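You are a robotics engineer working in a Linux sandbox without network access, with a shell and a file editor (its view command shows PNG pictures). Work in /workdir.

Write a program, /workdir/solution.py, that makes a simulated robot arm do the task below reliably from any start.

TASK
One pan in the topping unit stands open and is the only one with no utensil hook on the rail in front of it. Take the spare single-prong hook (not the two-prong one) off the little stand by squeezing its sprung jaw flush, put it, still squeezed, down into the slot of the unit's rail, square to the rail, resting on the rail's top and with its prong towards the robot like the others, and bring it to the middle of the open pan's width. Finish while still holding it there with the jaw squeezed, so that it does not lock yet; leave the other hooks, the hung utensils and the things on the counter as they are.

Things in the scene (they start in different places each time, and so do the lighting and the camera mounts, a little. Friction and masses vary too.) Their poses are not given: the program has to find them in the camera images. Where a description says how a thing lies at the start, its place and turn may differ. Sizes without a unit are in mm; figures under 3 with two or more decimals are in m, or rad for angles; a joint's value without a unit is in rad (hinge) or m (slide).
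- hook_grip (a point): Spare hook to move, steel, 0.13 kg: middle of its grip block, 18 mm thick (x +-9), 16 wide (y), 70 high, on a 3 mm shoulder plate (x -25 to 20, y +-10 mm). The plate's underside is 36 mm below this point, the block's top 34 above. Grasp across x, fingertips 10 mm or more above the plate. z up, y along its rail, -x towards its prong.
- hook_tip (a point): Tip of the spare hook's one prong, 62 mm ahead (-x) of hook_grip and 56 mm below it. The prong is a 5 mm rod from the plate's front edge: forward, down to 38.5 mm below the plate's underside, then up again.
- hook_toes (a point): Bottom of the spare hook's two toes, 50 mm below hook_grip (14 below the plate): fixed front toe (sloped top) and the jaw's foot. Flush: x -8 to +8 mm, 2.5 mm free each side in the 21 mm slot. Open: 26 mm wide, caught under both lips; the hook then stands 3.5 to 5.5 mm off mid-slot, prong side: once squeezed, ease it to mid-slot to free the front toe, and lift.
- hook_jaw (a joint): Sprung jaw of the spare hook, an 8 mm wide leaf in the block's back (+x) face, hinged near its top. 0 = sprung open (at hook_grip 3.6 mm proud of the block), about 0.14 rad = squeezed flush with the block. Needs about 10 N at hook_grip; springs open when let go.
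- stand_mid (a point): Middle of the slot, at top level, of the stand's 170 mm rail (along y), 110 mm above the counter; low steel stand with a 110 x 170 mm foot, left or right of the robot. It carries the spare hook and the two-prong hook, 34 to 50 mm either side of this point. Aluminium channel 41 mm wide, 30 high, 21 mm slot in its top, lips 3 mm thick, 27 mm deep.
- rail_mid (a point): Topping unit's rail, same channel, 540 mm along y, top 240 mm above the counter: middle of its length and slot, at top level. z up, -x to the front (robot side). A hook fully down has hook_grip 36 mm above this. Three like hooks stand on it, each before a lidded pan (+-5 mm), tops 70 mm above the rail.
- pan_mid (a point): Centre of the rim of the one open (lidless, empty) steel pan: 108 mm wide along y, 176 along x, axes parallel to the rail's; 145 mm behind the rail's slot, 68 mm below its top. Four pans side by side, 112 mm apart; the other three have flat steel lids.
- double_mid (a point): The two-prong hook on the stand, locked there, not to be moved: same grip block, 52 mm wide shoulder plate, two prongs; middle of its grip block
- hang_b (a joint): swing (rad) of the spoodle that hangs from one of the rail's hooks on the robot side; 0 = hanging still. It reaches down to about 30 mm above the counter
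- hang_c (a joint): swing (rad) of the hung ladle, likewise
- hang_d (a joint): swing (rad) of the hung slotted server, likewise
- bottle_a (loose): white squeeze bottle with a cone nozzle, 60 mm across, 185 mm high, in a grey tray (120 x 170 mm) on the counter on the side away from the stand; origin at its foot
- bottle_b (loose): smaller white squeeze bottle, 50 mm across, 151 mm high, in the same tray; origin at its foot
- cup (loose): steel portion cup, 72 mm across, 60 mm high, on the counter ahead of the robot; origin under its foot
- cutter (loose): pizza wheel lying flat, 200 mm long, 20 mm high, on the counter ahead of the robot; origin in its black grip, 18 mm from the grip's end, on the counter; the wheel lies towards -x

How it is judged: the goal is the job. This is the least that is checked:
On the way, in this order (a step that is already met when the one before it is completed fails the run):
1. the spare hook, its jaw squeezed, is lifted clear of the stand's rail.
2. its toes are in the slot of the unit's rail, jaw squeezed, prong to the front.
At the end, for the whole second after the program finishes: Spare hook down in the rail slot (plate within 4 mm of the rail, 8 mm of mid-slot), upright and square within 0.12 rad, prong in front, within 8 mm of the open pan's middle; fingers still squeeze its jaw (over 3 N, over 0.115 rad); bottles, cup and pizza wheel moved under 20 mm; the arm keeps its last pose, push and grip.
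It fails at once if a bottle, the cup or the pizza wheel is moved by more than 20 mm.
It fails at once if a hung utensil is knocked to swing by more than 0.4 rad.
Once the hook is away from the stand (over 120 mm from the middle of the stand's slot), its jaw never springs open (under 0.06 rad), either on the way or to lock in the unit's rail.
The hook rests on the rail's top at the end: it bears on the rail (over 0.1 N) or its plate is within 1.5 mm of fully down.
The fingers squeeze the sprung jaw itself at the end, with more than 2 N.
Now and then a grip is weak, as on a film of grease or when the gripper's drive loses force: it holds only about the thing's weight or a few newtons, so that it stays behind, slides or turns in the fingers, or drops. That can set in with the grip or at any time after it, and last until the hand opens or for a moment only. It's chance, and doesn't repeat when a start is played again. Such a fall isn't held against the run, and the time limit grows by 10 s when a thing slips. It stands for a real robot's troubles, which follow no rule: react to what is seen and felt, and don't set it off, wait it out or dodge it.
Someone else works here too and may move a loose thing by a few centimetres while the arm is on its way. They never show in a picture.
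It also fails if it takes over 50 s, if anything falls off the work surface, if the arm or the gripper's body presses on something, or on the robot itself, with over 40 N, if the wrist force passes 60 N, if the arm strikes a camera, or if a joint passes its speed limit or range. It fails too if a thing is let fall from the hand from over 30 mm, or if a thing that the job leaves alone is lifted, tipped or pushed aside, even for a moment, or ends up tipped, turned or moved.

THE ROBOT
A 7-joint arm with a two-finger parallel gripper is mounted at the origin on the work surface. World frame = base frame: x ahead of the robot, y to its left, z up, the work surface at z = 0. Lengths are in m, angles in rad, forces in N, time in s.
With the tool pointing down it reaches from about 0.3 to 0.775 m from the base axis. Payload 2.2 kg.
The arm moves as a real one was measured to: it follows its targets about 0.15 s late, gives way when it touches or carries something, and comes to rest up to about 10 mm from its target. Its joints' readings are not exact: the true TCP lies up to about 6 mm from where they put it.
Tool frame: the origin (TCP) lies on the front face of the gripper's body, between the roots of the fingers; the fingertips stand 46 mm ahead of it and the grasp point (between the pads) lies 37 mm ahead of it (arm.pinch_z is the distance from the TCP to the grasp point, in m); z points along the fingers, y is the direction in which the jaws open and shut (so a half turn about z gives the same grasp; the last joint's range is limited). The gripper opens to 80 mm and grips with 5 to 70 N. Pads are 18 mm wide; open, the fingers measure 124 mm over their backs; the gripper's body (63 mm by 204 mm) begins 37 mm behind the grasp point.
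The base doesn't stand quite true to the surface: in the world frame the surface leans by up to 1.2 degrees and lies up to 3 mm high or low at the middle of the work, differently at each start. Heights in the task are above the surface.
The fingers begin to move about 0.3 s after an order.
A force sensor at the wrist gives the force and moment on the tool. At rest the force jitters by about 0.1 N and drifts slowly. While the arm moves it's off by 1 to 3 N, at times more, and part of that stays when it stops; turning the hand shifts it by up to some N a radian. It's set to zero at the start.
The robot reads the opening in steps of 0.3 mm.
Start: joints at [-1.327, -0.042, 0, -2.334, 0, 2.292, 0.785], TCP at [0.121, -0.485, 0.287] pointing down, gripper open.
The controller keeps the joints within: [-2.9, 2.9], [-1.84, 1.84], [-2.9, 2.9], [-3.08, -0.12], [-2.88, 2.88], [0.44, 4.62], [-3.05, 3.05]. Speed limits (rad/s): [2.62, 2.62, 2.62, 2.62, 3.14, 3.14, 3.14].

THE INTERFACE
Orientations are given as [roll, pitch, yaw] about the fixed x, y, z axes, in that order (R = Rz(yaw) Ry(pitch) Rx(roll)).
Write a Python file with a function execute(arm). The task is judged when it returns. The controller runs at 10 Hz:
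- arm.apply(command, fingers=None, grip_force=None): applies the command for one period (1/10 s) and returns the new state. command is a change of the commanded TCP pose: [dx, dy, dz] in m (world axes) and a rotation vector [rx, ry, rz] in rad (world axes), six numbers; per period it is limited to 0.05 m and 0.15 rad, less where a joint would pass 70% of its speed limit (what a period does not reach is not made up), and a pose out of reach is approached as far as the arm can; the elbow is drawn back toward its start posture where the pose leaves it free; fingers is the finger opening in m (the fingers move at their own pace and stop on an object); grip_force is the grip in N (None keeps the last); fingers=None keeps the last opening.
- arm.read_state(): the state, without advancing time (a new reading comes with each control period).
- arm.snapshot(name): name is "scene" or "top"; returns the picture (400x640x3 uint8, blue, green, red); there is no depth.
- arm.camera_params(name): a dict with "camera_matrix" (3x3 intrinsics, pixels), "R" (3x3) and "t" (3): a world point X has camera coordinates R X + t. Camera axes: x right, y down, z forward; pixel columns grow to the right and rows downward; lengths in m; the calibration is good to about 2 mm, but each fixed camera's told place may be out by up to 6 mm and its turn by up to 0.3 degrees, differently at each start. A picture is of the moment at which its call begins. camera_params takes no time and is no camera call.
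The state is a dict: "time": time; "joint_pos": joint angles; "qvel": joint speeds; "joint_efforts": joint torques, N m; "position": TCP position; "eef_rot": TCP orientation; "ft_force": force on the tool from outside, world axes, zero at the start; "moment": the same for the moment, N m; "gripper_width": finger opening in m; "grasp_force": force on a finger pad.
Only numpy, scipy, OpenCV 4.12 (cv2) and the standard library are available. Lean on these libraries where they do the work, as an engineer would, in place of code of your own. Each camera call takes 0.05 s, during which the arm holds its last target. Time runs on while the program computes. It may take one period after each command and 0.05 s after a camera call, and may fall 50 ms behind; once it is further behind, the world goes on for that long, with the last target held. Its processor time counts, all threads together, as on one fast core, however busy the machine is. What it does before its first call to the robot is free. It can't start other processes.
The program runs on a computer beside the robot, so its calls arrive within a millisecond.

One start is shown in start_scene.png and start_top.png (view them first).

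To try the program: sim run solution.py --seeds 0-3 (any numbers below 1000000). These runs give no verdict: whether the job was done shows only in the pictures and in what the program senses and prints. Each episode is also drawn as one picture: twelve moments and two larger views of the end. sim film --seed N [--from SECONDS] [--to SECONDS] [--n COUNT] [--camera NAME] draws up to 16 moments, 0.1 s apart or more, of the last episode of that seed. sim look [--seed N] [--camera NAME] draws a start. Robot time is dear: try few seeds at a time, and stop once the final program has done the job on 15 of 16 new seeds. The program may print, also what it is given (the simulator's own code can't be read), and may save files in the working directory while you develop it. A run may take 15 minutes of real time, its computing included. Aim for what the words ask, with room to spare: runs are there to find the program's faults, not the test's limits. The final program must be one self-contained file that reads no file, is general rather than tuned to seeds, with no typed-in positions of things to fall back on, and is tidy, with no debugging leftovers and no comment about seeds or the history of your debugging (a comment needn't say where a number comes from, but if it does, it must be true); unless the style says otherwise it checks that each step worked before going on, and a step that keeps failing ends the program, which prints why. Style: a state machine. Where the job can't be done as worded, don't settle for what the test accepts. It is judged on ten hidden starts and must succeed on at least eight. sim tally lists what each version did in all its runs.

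View /workdir/start_scene.png

View /workdir/start_top.png

```bash
cd /workdir; ls -la; sim --help; sim run --help; sim look --help; sim film --help; nproc; python3 -c "import matplotlib; print(matplotlib.__version__)"
```

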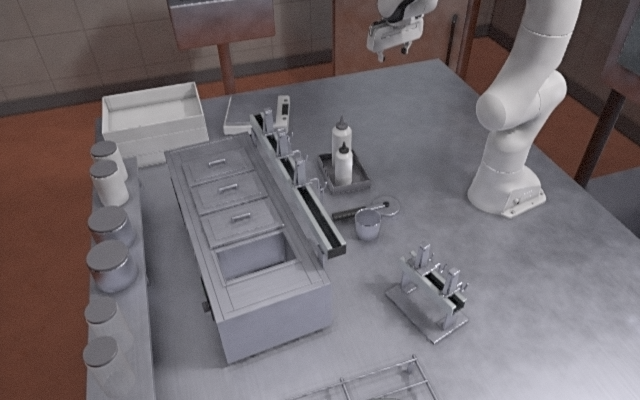

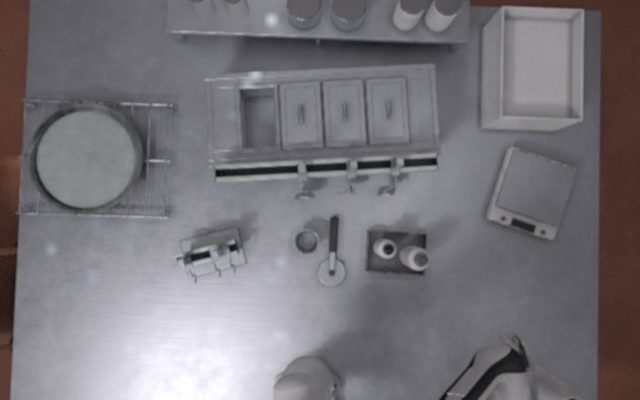

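```text
total 648
drwxr-xr-x  3 agent agent   4096 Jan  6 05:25 .
drwxr-xr-x 23 root  root    4096 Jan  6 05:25 ..
drwxr-xr-x  2 agent agent   4096 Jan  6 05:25 pics
-rw-r--r--  1 agent agent 348688 Jan  1  1970 start_scene.png
-rw-r--r--  1 agent agent 297988 Jan  1  1970 start_top.png
usage: sim [-h] {run,look,film,tally} ...

positional arguments:
  {run,look,film,tally}

options:
  -h, --help            show this help message and exit
usage: sim run [-h] [--seeds SEEDS] [--film] program

positional arguments:
  program

options:
  -h, --help     show this help message and exit
  --seeds SEEDS
  --film
usage: sim look [-h] [--seed SEED] [--camera CAMERA]

options:
  -h, --help       show this help message and exit
  --seed SEED
  --camera CAMERA
usage: sim film [-h] [--seed SEED] [--from START] [--to STOP] [--n N]
                [--camera CAMERA]

options:
  -h, --help       show this help message and exit
  --seed SEED
  --from START
  --to STOP
  --n N
  --camera CAMERA
4
Traceback (most recent call last):
  File "<string>", line 1, in <module>
    import matplotlib; print(matplotlib.__version__)
    ^^^^^^^^^^^^^^^^^
ModuleNotFoundError: No module named 'matplotlib'
```

```bash
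cd /workdir; ls pics; sim look --seed 1; sim look --seed 2 --camera top; ls pics; mkdir -p data
cat > cap.py <<'E'
import numpy as np, cv2, pickle, time, os
def execute(arm):
    s=arm.read_state(); print(s, arm.pinch_z, [a for a in dir(arm) if not a.startswith('_')])
    d={}
    for n in ('scene','top'):
        d[n]=[arm.snapshot(n) for i in range(4)]
        d[n+'_p']=arm.camera_params(n); print(d[n+'_p'])
    k=len([f for f in os.listdir('/workdir/data') if f.startswith('c')])
    pickle.dump(d,open('/workdir/data/c%d_%d.pkl'%(k,os.getpid()),'wb'))
E
sim run cap.py --seeds 0; ls data pics
```

```text
picture: /workdir/pics/look_1.png
picture: /workdir/pics/look_2.png
look_1.png
look_2.png
seed 0: ran (1.7 s)
  peaks (forces smoothed over 0.04 s; joint_speed as a share of its limit): {'wrist_N': 0.06, 'joint_speed': 0.0}
  printed:
    {'time': 0.0, 'joint_pos': array([-1.32710123e+00, -4.24757524e-02,  1.31841019e-04, -2.33749716e+00,
            5.72620116e-08,  2.29229027e+00,  7.85402842e-01]), 'qvel': array([-1.29856895e-03, -5.40409926e-04, -1.12746405e-03,  2.37462321e-04,
            6.11389032e-04,  1.61708133e-03,  2.09982242e-05]), 'joint_efforts': array([ -0.09533085, -26.7517472 ,  -0.1037267 ,  21.51303046,
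             0.4714761 ,   2.49825821,   0.05076082]), 'position': array([ 0.12042299, -0.48406198,  0.28635086]), 'eef_rot': array([ 3.14158708e+00,  2.73114237e-03, -1.32697540e+00]), 'ft_force': array([0., 0., 0.]), 'moment': array([-0.00411169, -0.00265959, -0.00618463]), 'grasp_force': 0.0, 'gripper_width': 0.080441} 0.0374 ['Unreachable', 'apply', 'camera_params', 'pinch_z', 'read_state', 'snapshot']
    {'camera_matrix': array([[491.87834572,   0.        , 324.50927413],
           [  0.        , 491.87834572, 194.89108433],
           [  0.        ,   0.        ,   1.        ]]), 'R': array([[-0.95171   ,  0.3068244 ,  0.01033716],
           [ 0.20098069,  0.64814957, -0.73451269],
           [-0.23206644, -0.69696551, -0.67851621]]), 't': array([0.49313905, 0.01835862, 1.45983149])}
    {'camera_matrix': array([[473.3424332 ,   0.        , 321.54109373],
           [  0.        , 473.3424332 , 204.83547917],
           [  0.        ,   0.        ,   1.        ]]), 'R': array([[ 0.01111606, -0.99986616, -0.01200418],
           [-0.99811883, -0.01037117, -0.06042554],
           [ 0.06029295,  0.0126533 , -0.99810052]]), 't': array([-0.02002601,  0.53198678,  1.35787359])}
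1 run
data:
c0_962.pkl

pics:
look_1.png
look_2.png
```

```bash
cd /workdir; sed -i 's/print(s,.*$/pass/; s/; print(d.*$//' cap.py; sed -i 's/s=arm.read_state(); pass/pass/' cap.py; cat cap.py; for s in 1 2 3 4 5 6 7; do sim run cap.py --seeds $s >/dev/null; done; ls data; ls pics
```

View /workdir/pics/look_1.png

```text
import numpy as np, cv2, pickle, time, os
def execute(arm):
    pass
    d={}
    for n in ('scene','top'):
        d[n]=[arm.snapshot(n) for i in range(4)]
        d[n+'_p']=arm.camera_params(n)
    k=len([f for f in os.listdir('/workdir/data') if f.startswith('c')])
    pickle.dump(d,open('/workdir/data/c%d_%d.pkl'%(k,os.getpid()),'wb'))
c0_962.pkl
c1_1332.pkl
c2_1641.pkl
c3_1993.pkl
c4_2345.pkl
c5_2697.pkl
c6_3049.pkl
c7_3401.pkl
look_1.png
look_2.png
```

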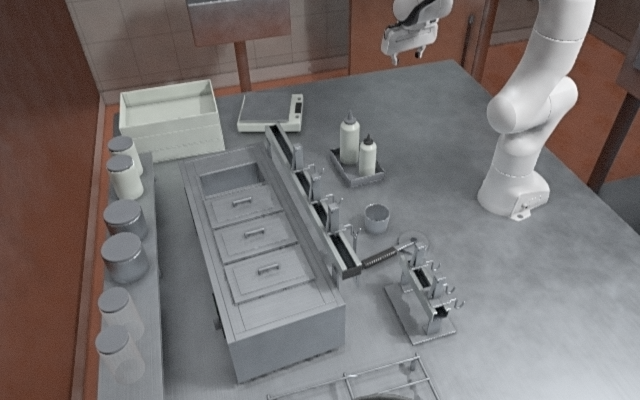

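```bash
cd /workdir; cat > util.py <<'E'
import numpy as np, cv2, pickle, glob
def load(k): return pickle.load(open(glob.glob('/workdir/data/c%d_*'%k)[0],'rb'))
def avg(d,n): return np.mean(d[n],0).astype(np.float32)
def tile(ims,c):
    while len(ims)%c: ims.append(np.zeros_like(ims[0]))
    return np.vstack([np.hstack(ims[i:i+c]) for i in range(0,len(ims),c)])
E
python3 -c "
from util import *
for n in ('top','scene'):
    cv2.imwrite('pics/all_%s.png'%n,tile([avg(load(k),n).astype(np.uint8) for k in range(8)],3))
for k in range(8):
    d=load(k)
    for n in ('top','scene'):
        p=d[n+'_p']; print(k,n,(-p['R'].T@p['t']).round(3),p['camera_matrix'][0].round(1),np.std(np.array(d[n],float),0,ddof=1).mean())
"
```

View /workdir/pics/all_top.png

View /workdir/pics/all_scene.png

```text
0 top [ 0.449 -0.032  1.387] [473.3   0.  321.5] 1.6230644962126783
0 scene [0.804 0.854 0.999] [491.9   0.  324.5] 1.8709271090858346
1 top [0.471 0.006 1.367] [473.3   0.  321.5] 1.3153363293952036
1 scene [0.805 0.887 0.981] [491.9   0.  324.5] 1.8261465277742337
2 top [ 0.441 -0.043  1.367] [473.3   0.  321.5] 1.3966455976840744
2 scene [0.773 0.878 0.994] [491.9   0.  324.5] 1.9626513066125768
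3 top [ 0.447 -0.036  1.397] [473.3   0.  321.5] 1.4977890265637588
3 scene [0.774 0.886 0.99 ] [491.9   0.  324.5] 1.8698844966573602
4 top [ 0.481 -0.02   1.394] [473.3   0.  321.5] 1.3476459762522472
4 scene [0.829 0.885 0.972] [491.9   0.  324.5] 1.9078342001128943
5 top [ 0.453 -0.041  1.397] [473.3   0.  321.5] 1.6409393242125783
5 scene [0.817 0.869 0.998] [491.9   0.  324.5] 1.7797754583969994
6 top [ 0.463 -0.016  1.368] [473.3   0.  321.5] 1.3928741737154875
6 scene [0.82  0.89  0.993] [491.9   0.  324.5] 1.929749893398299
7 top [ 0.42  -0.039  1.375] [473.3   0.  321.5] 1.2566260374865093
7 scene [0.77  0.856 0.98 ] [491.9   0.  324.5] 1.9430047209510122
```

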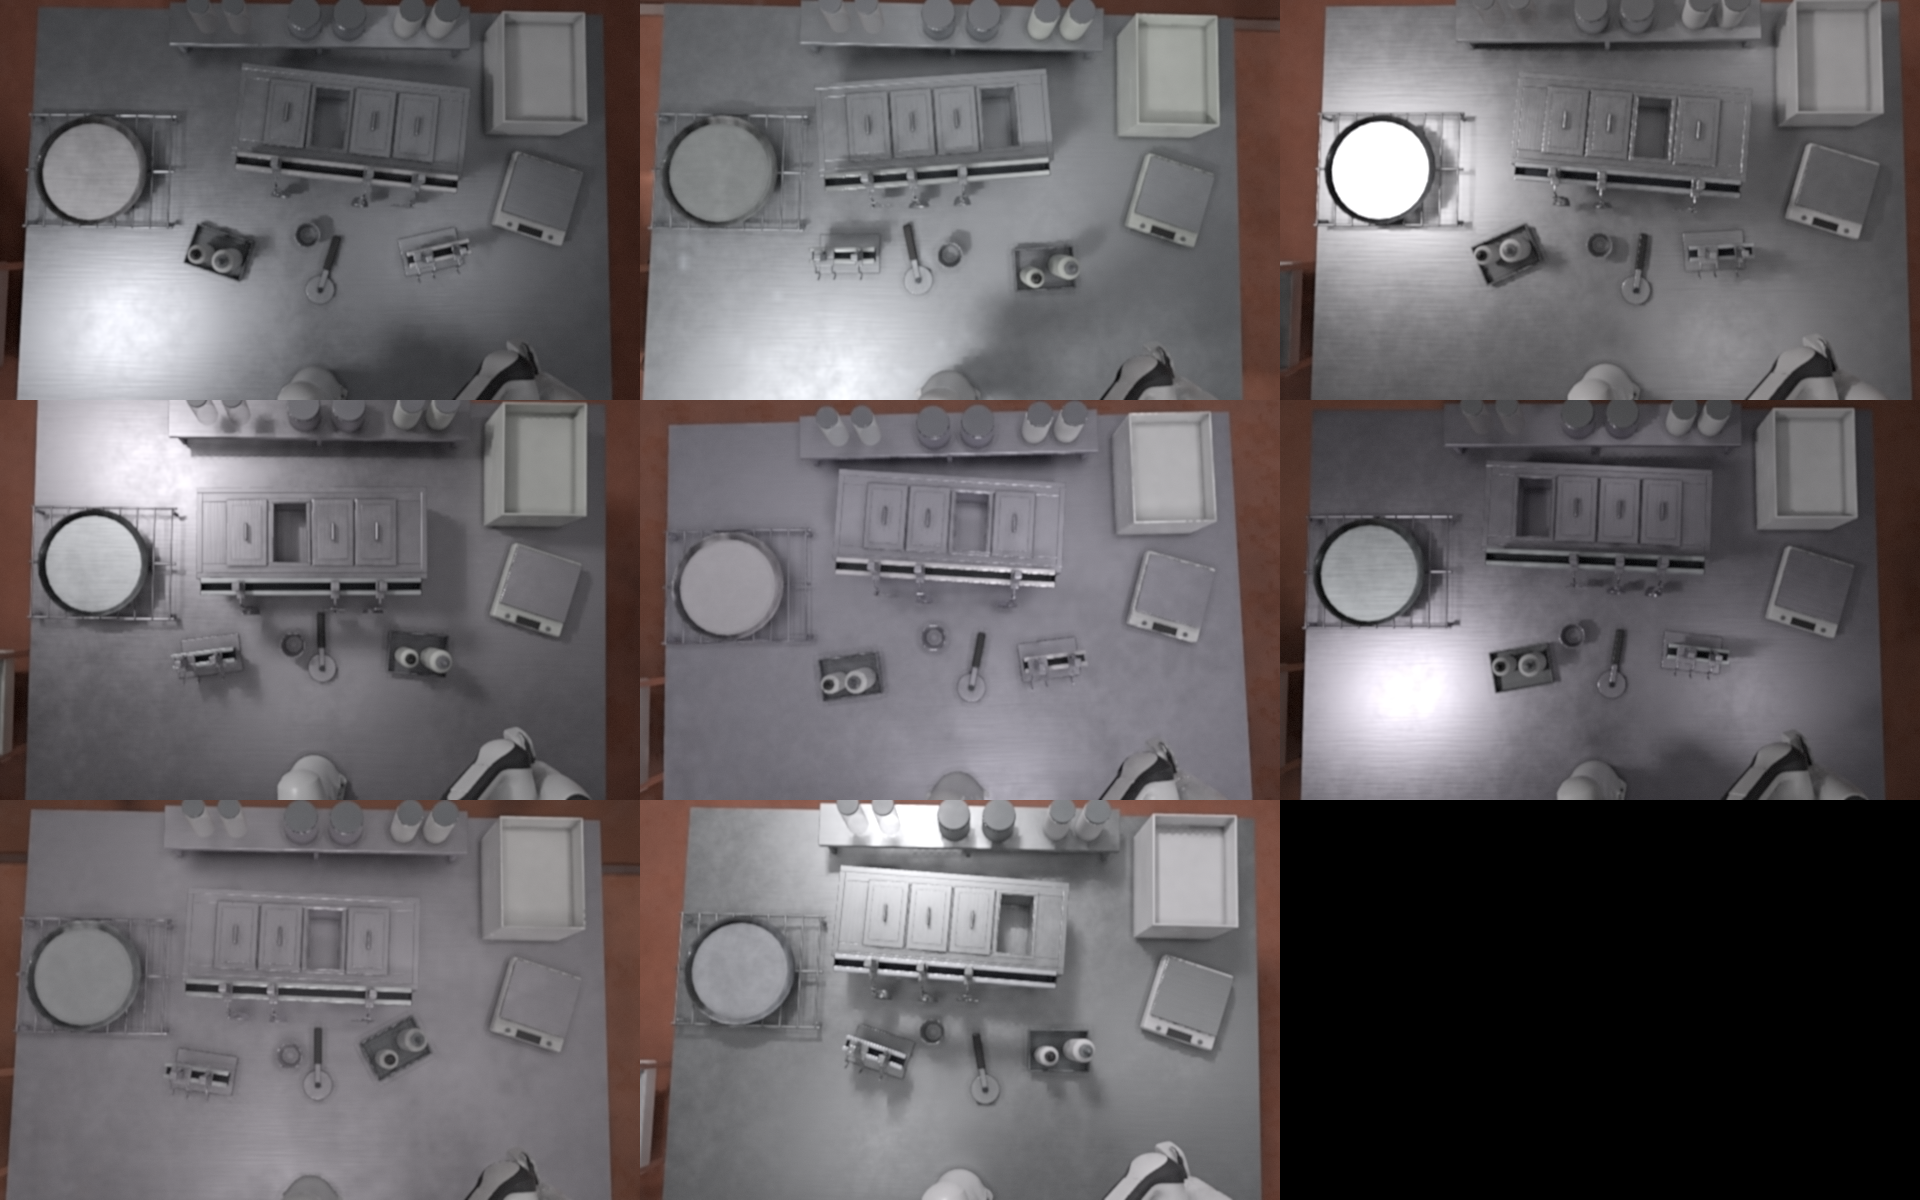

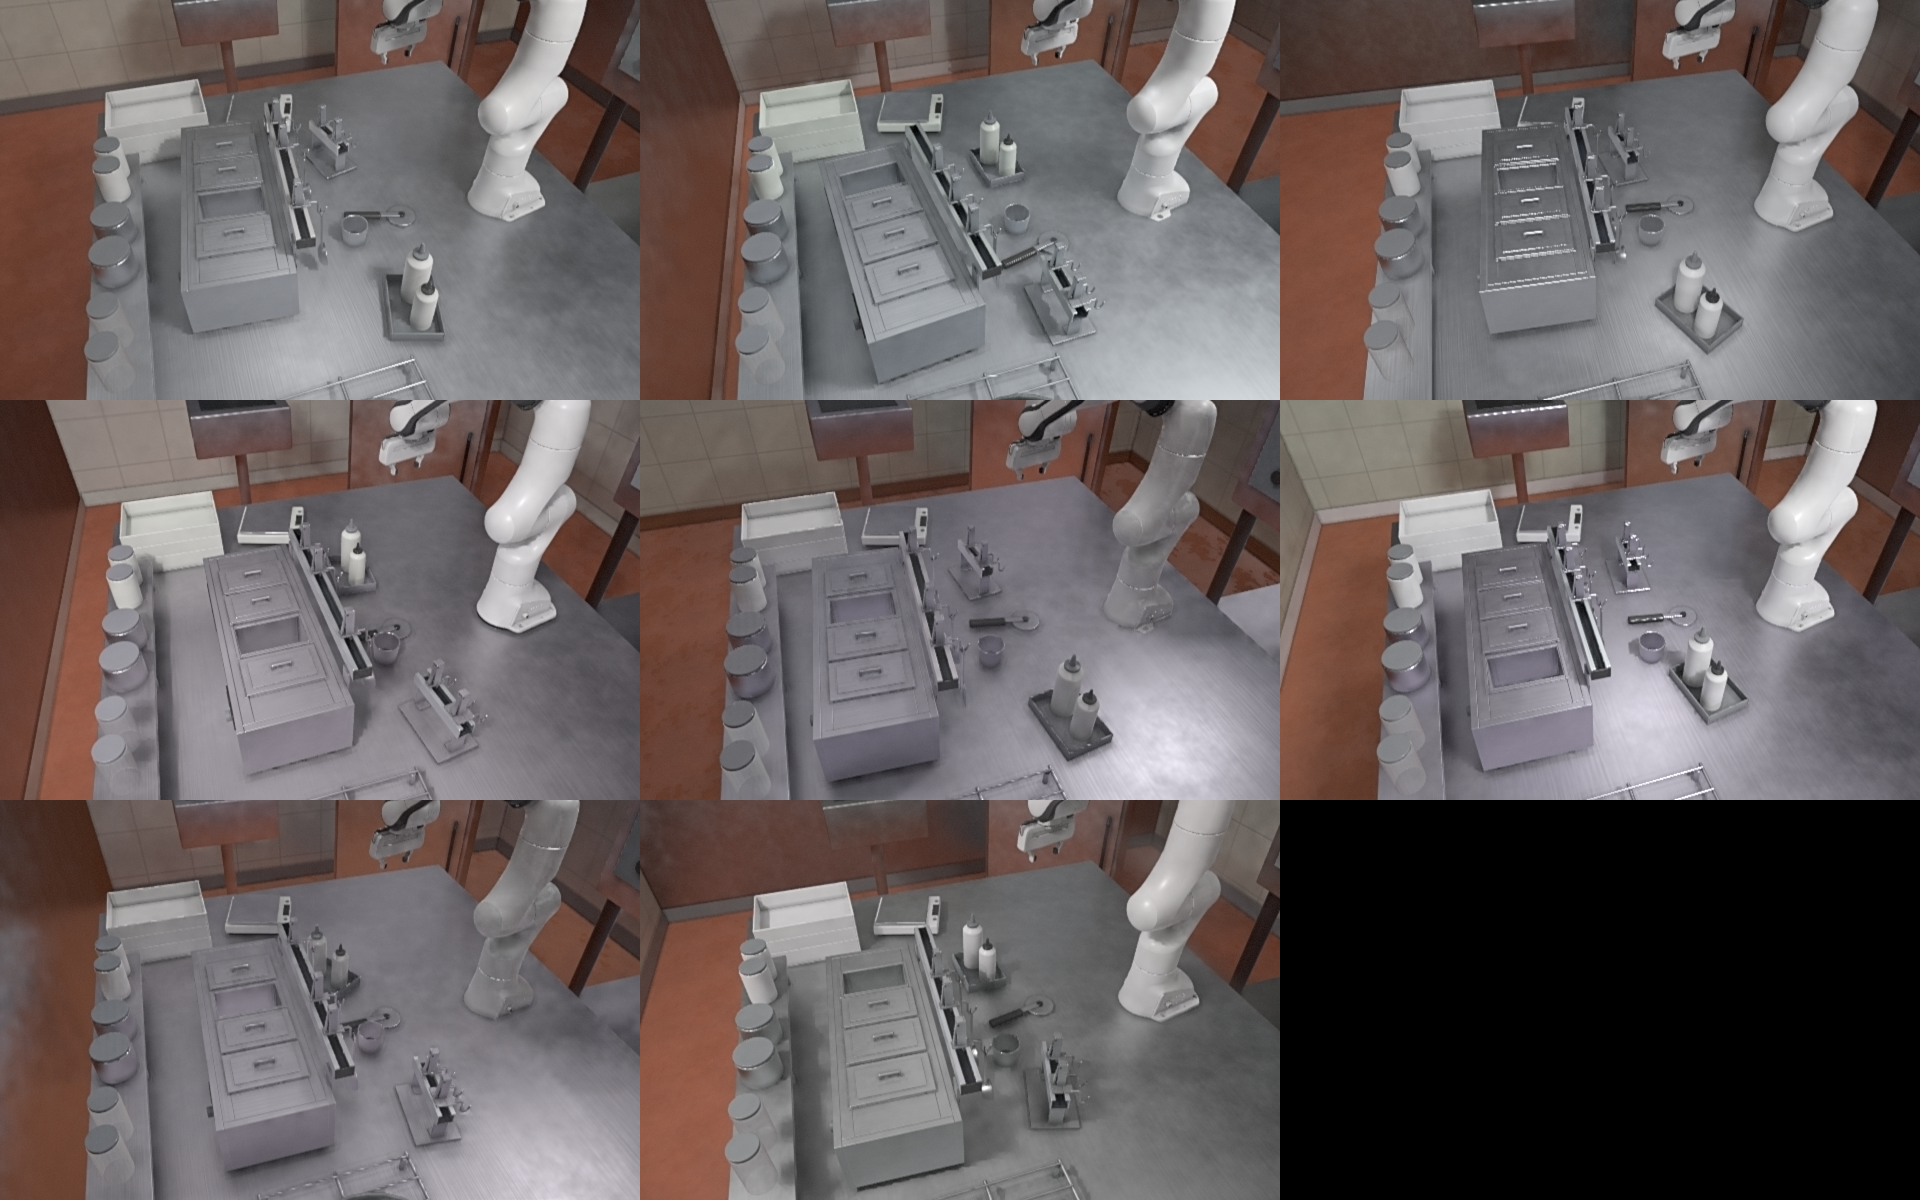

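```bash
cd /workdir; python3 -c "
from util import *
T=[(435,253),(207,255),(437,252),(208,258),(414,262),(415,253),(200,275),(238,252)]
S=[(332,143),(425,297),(345,148),(443,308),(337,163),(352,160),(432,295),(416,283)]
def crop(im,c,r=45,z=5):
    a=im[c[1]-r:c[1]+r,c[0]-r:c[0]+r]; a=np.clip(a*220/np.percentile(a,99),0,255)
    return cv2.resize(a,None,fx=z,fy=z,interpolation=cv2.INTER_CUBIC).clip(0,255).astype(np.uint8)
cv2.imwrite('pics/a.png',tile([crop(avg(load(k),'top'),T[k]) for k in range(8)],4))
cv2.imwrite('pics/b.png',tile([crop(avg(load(k),'scene'),S[k],56,4) for k in range(8)],4))
"
```

View /workdir/pics/a.png

View /workdir/pics/b.png

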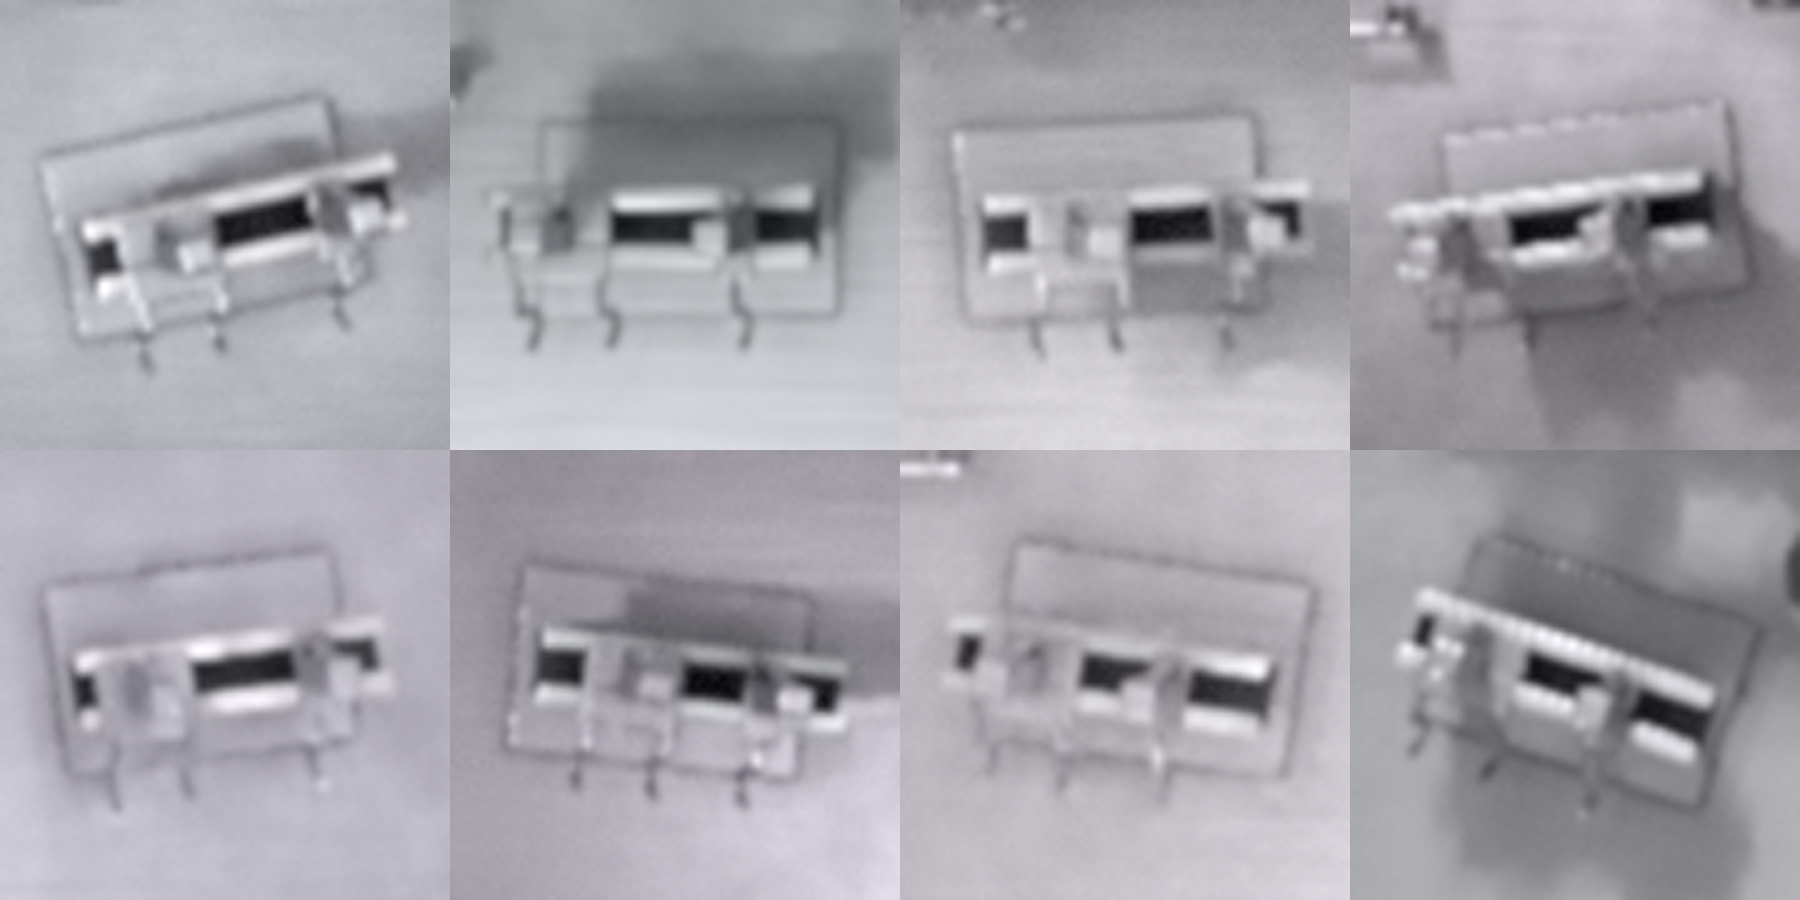

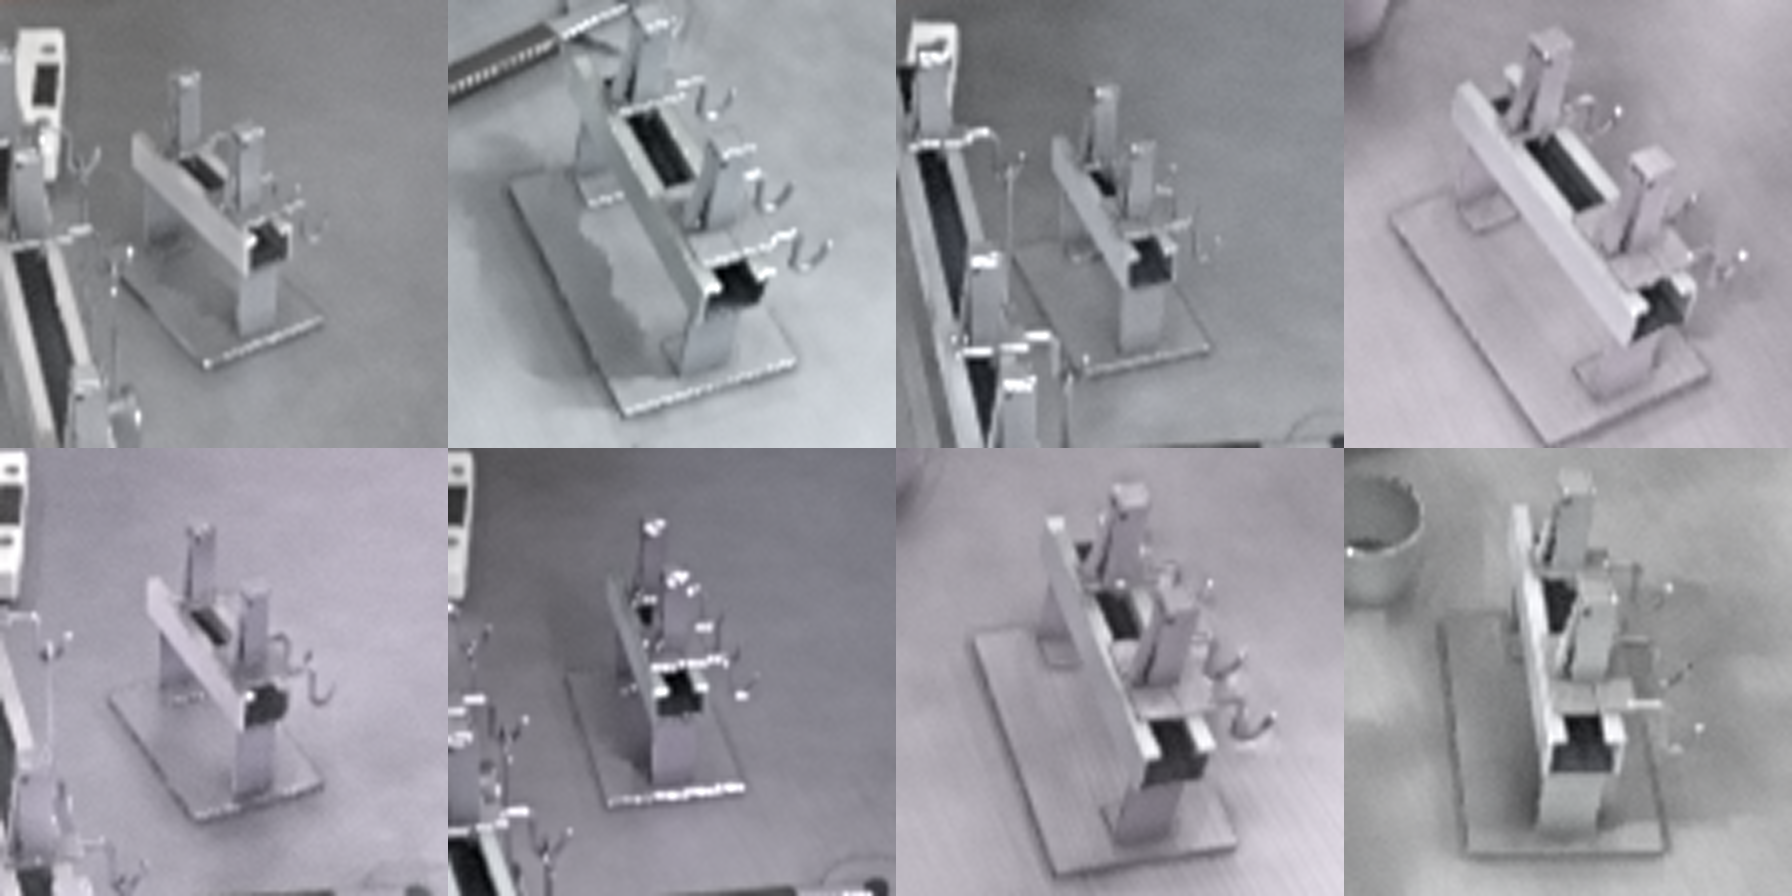

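```bash
cd /workdir; python3 -c "
from util import *
def crop(im,x0,y0,w,h,z):
    a=im[y0:y0+h,x0:x0+w]; a=np.clip(a*220/np.percentile(a,99),0,255)
    return cv2.resize(a,None,fx=z,fy=z,interpolation=cv2.INTER_CUBIC).clip(0,255).astype(np.uint8)
cv2.imwrite('pics/a.png',tile([crop(avg(load(k),'top'),x,60,280,170,3) for k,x in ((0,210),(3,170),(6,160),(7,170))],2))
cv2.imwrite('pics/b.png',tile([crop(avg(load(k),'scene'),170,90,220,230,4) for k in (1,4)],2))
"
```

View /workdir/pics/a.png

View /workdir/pics/b.png

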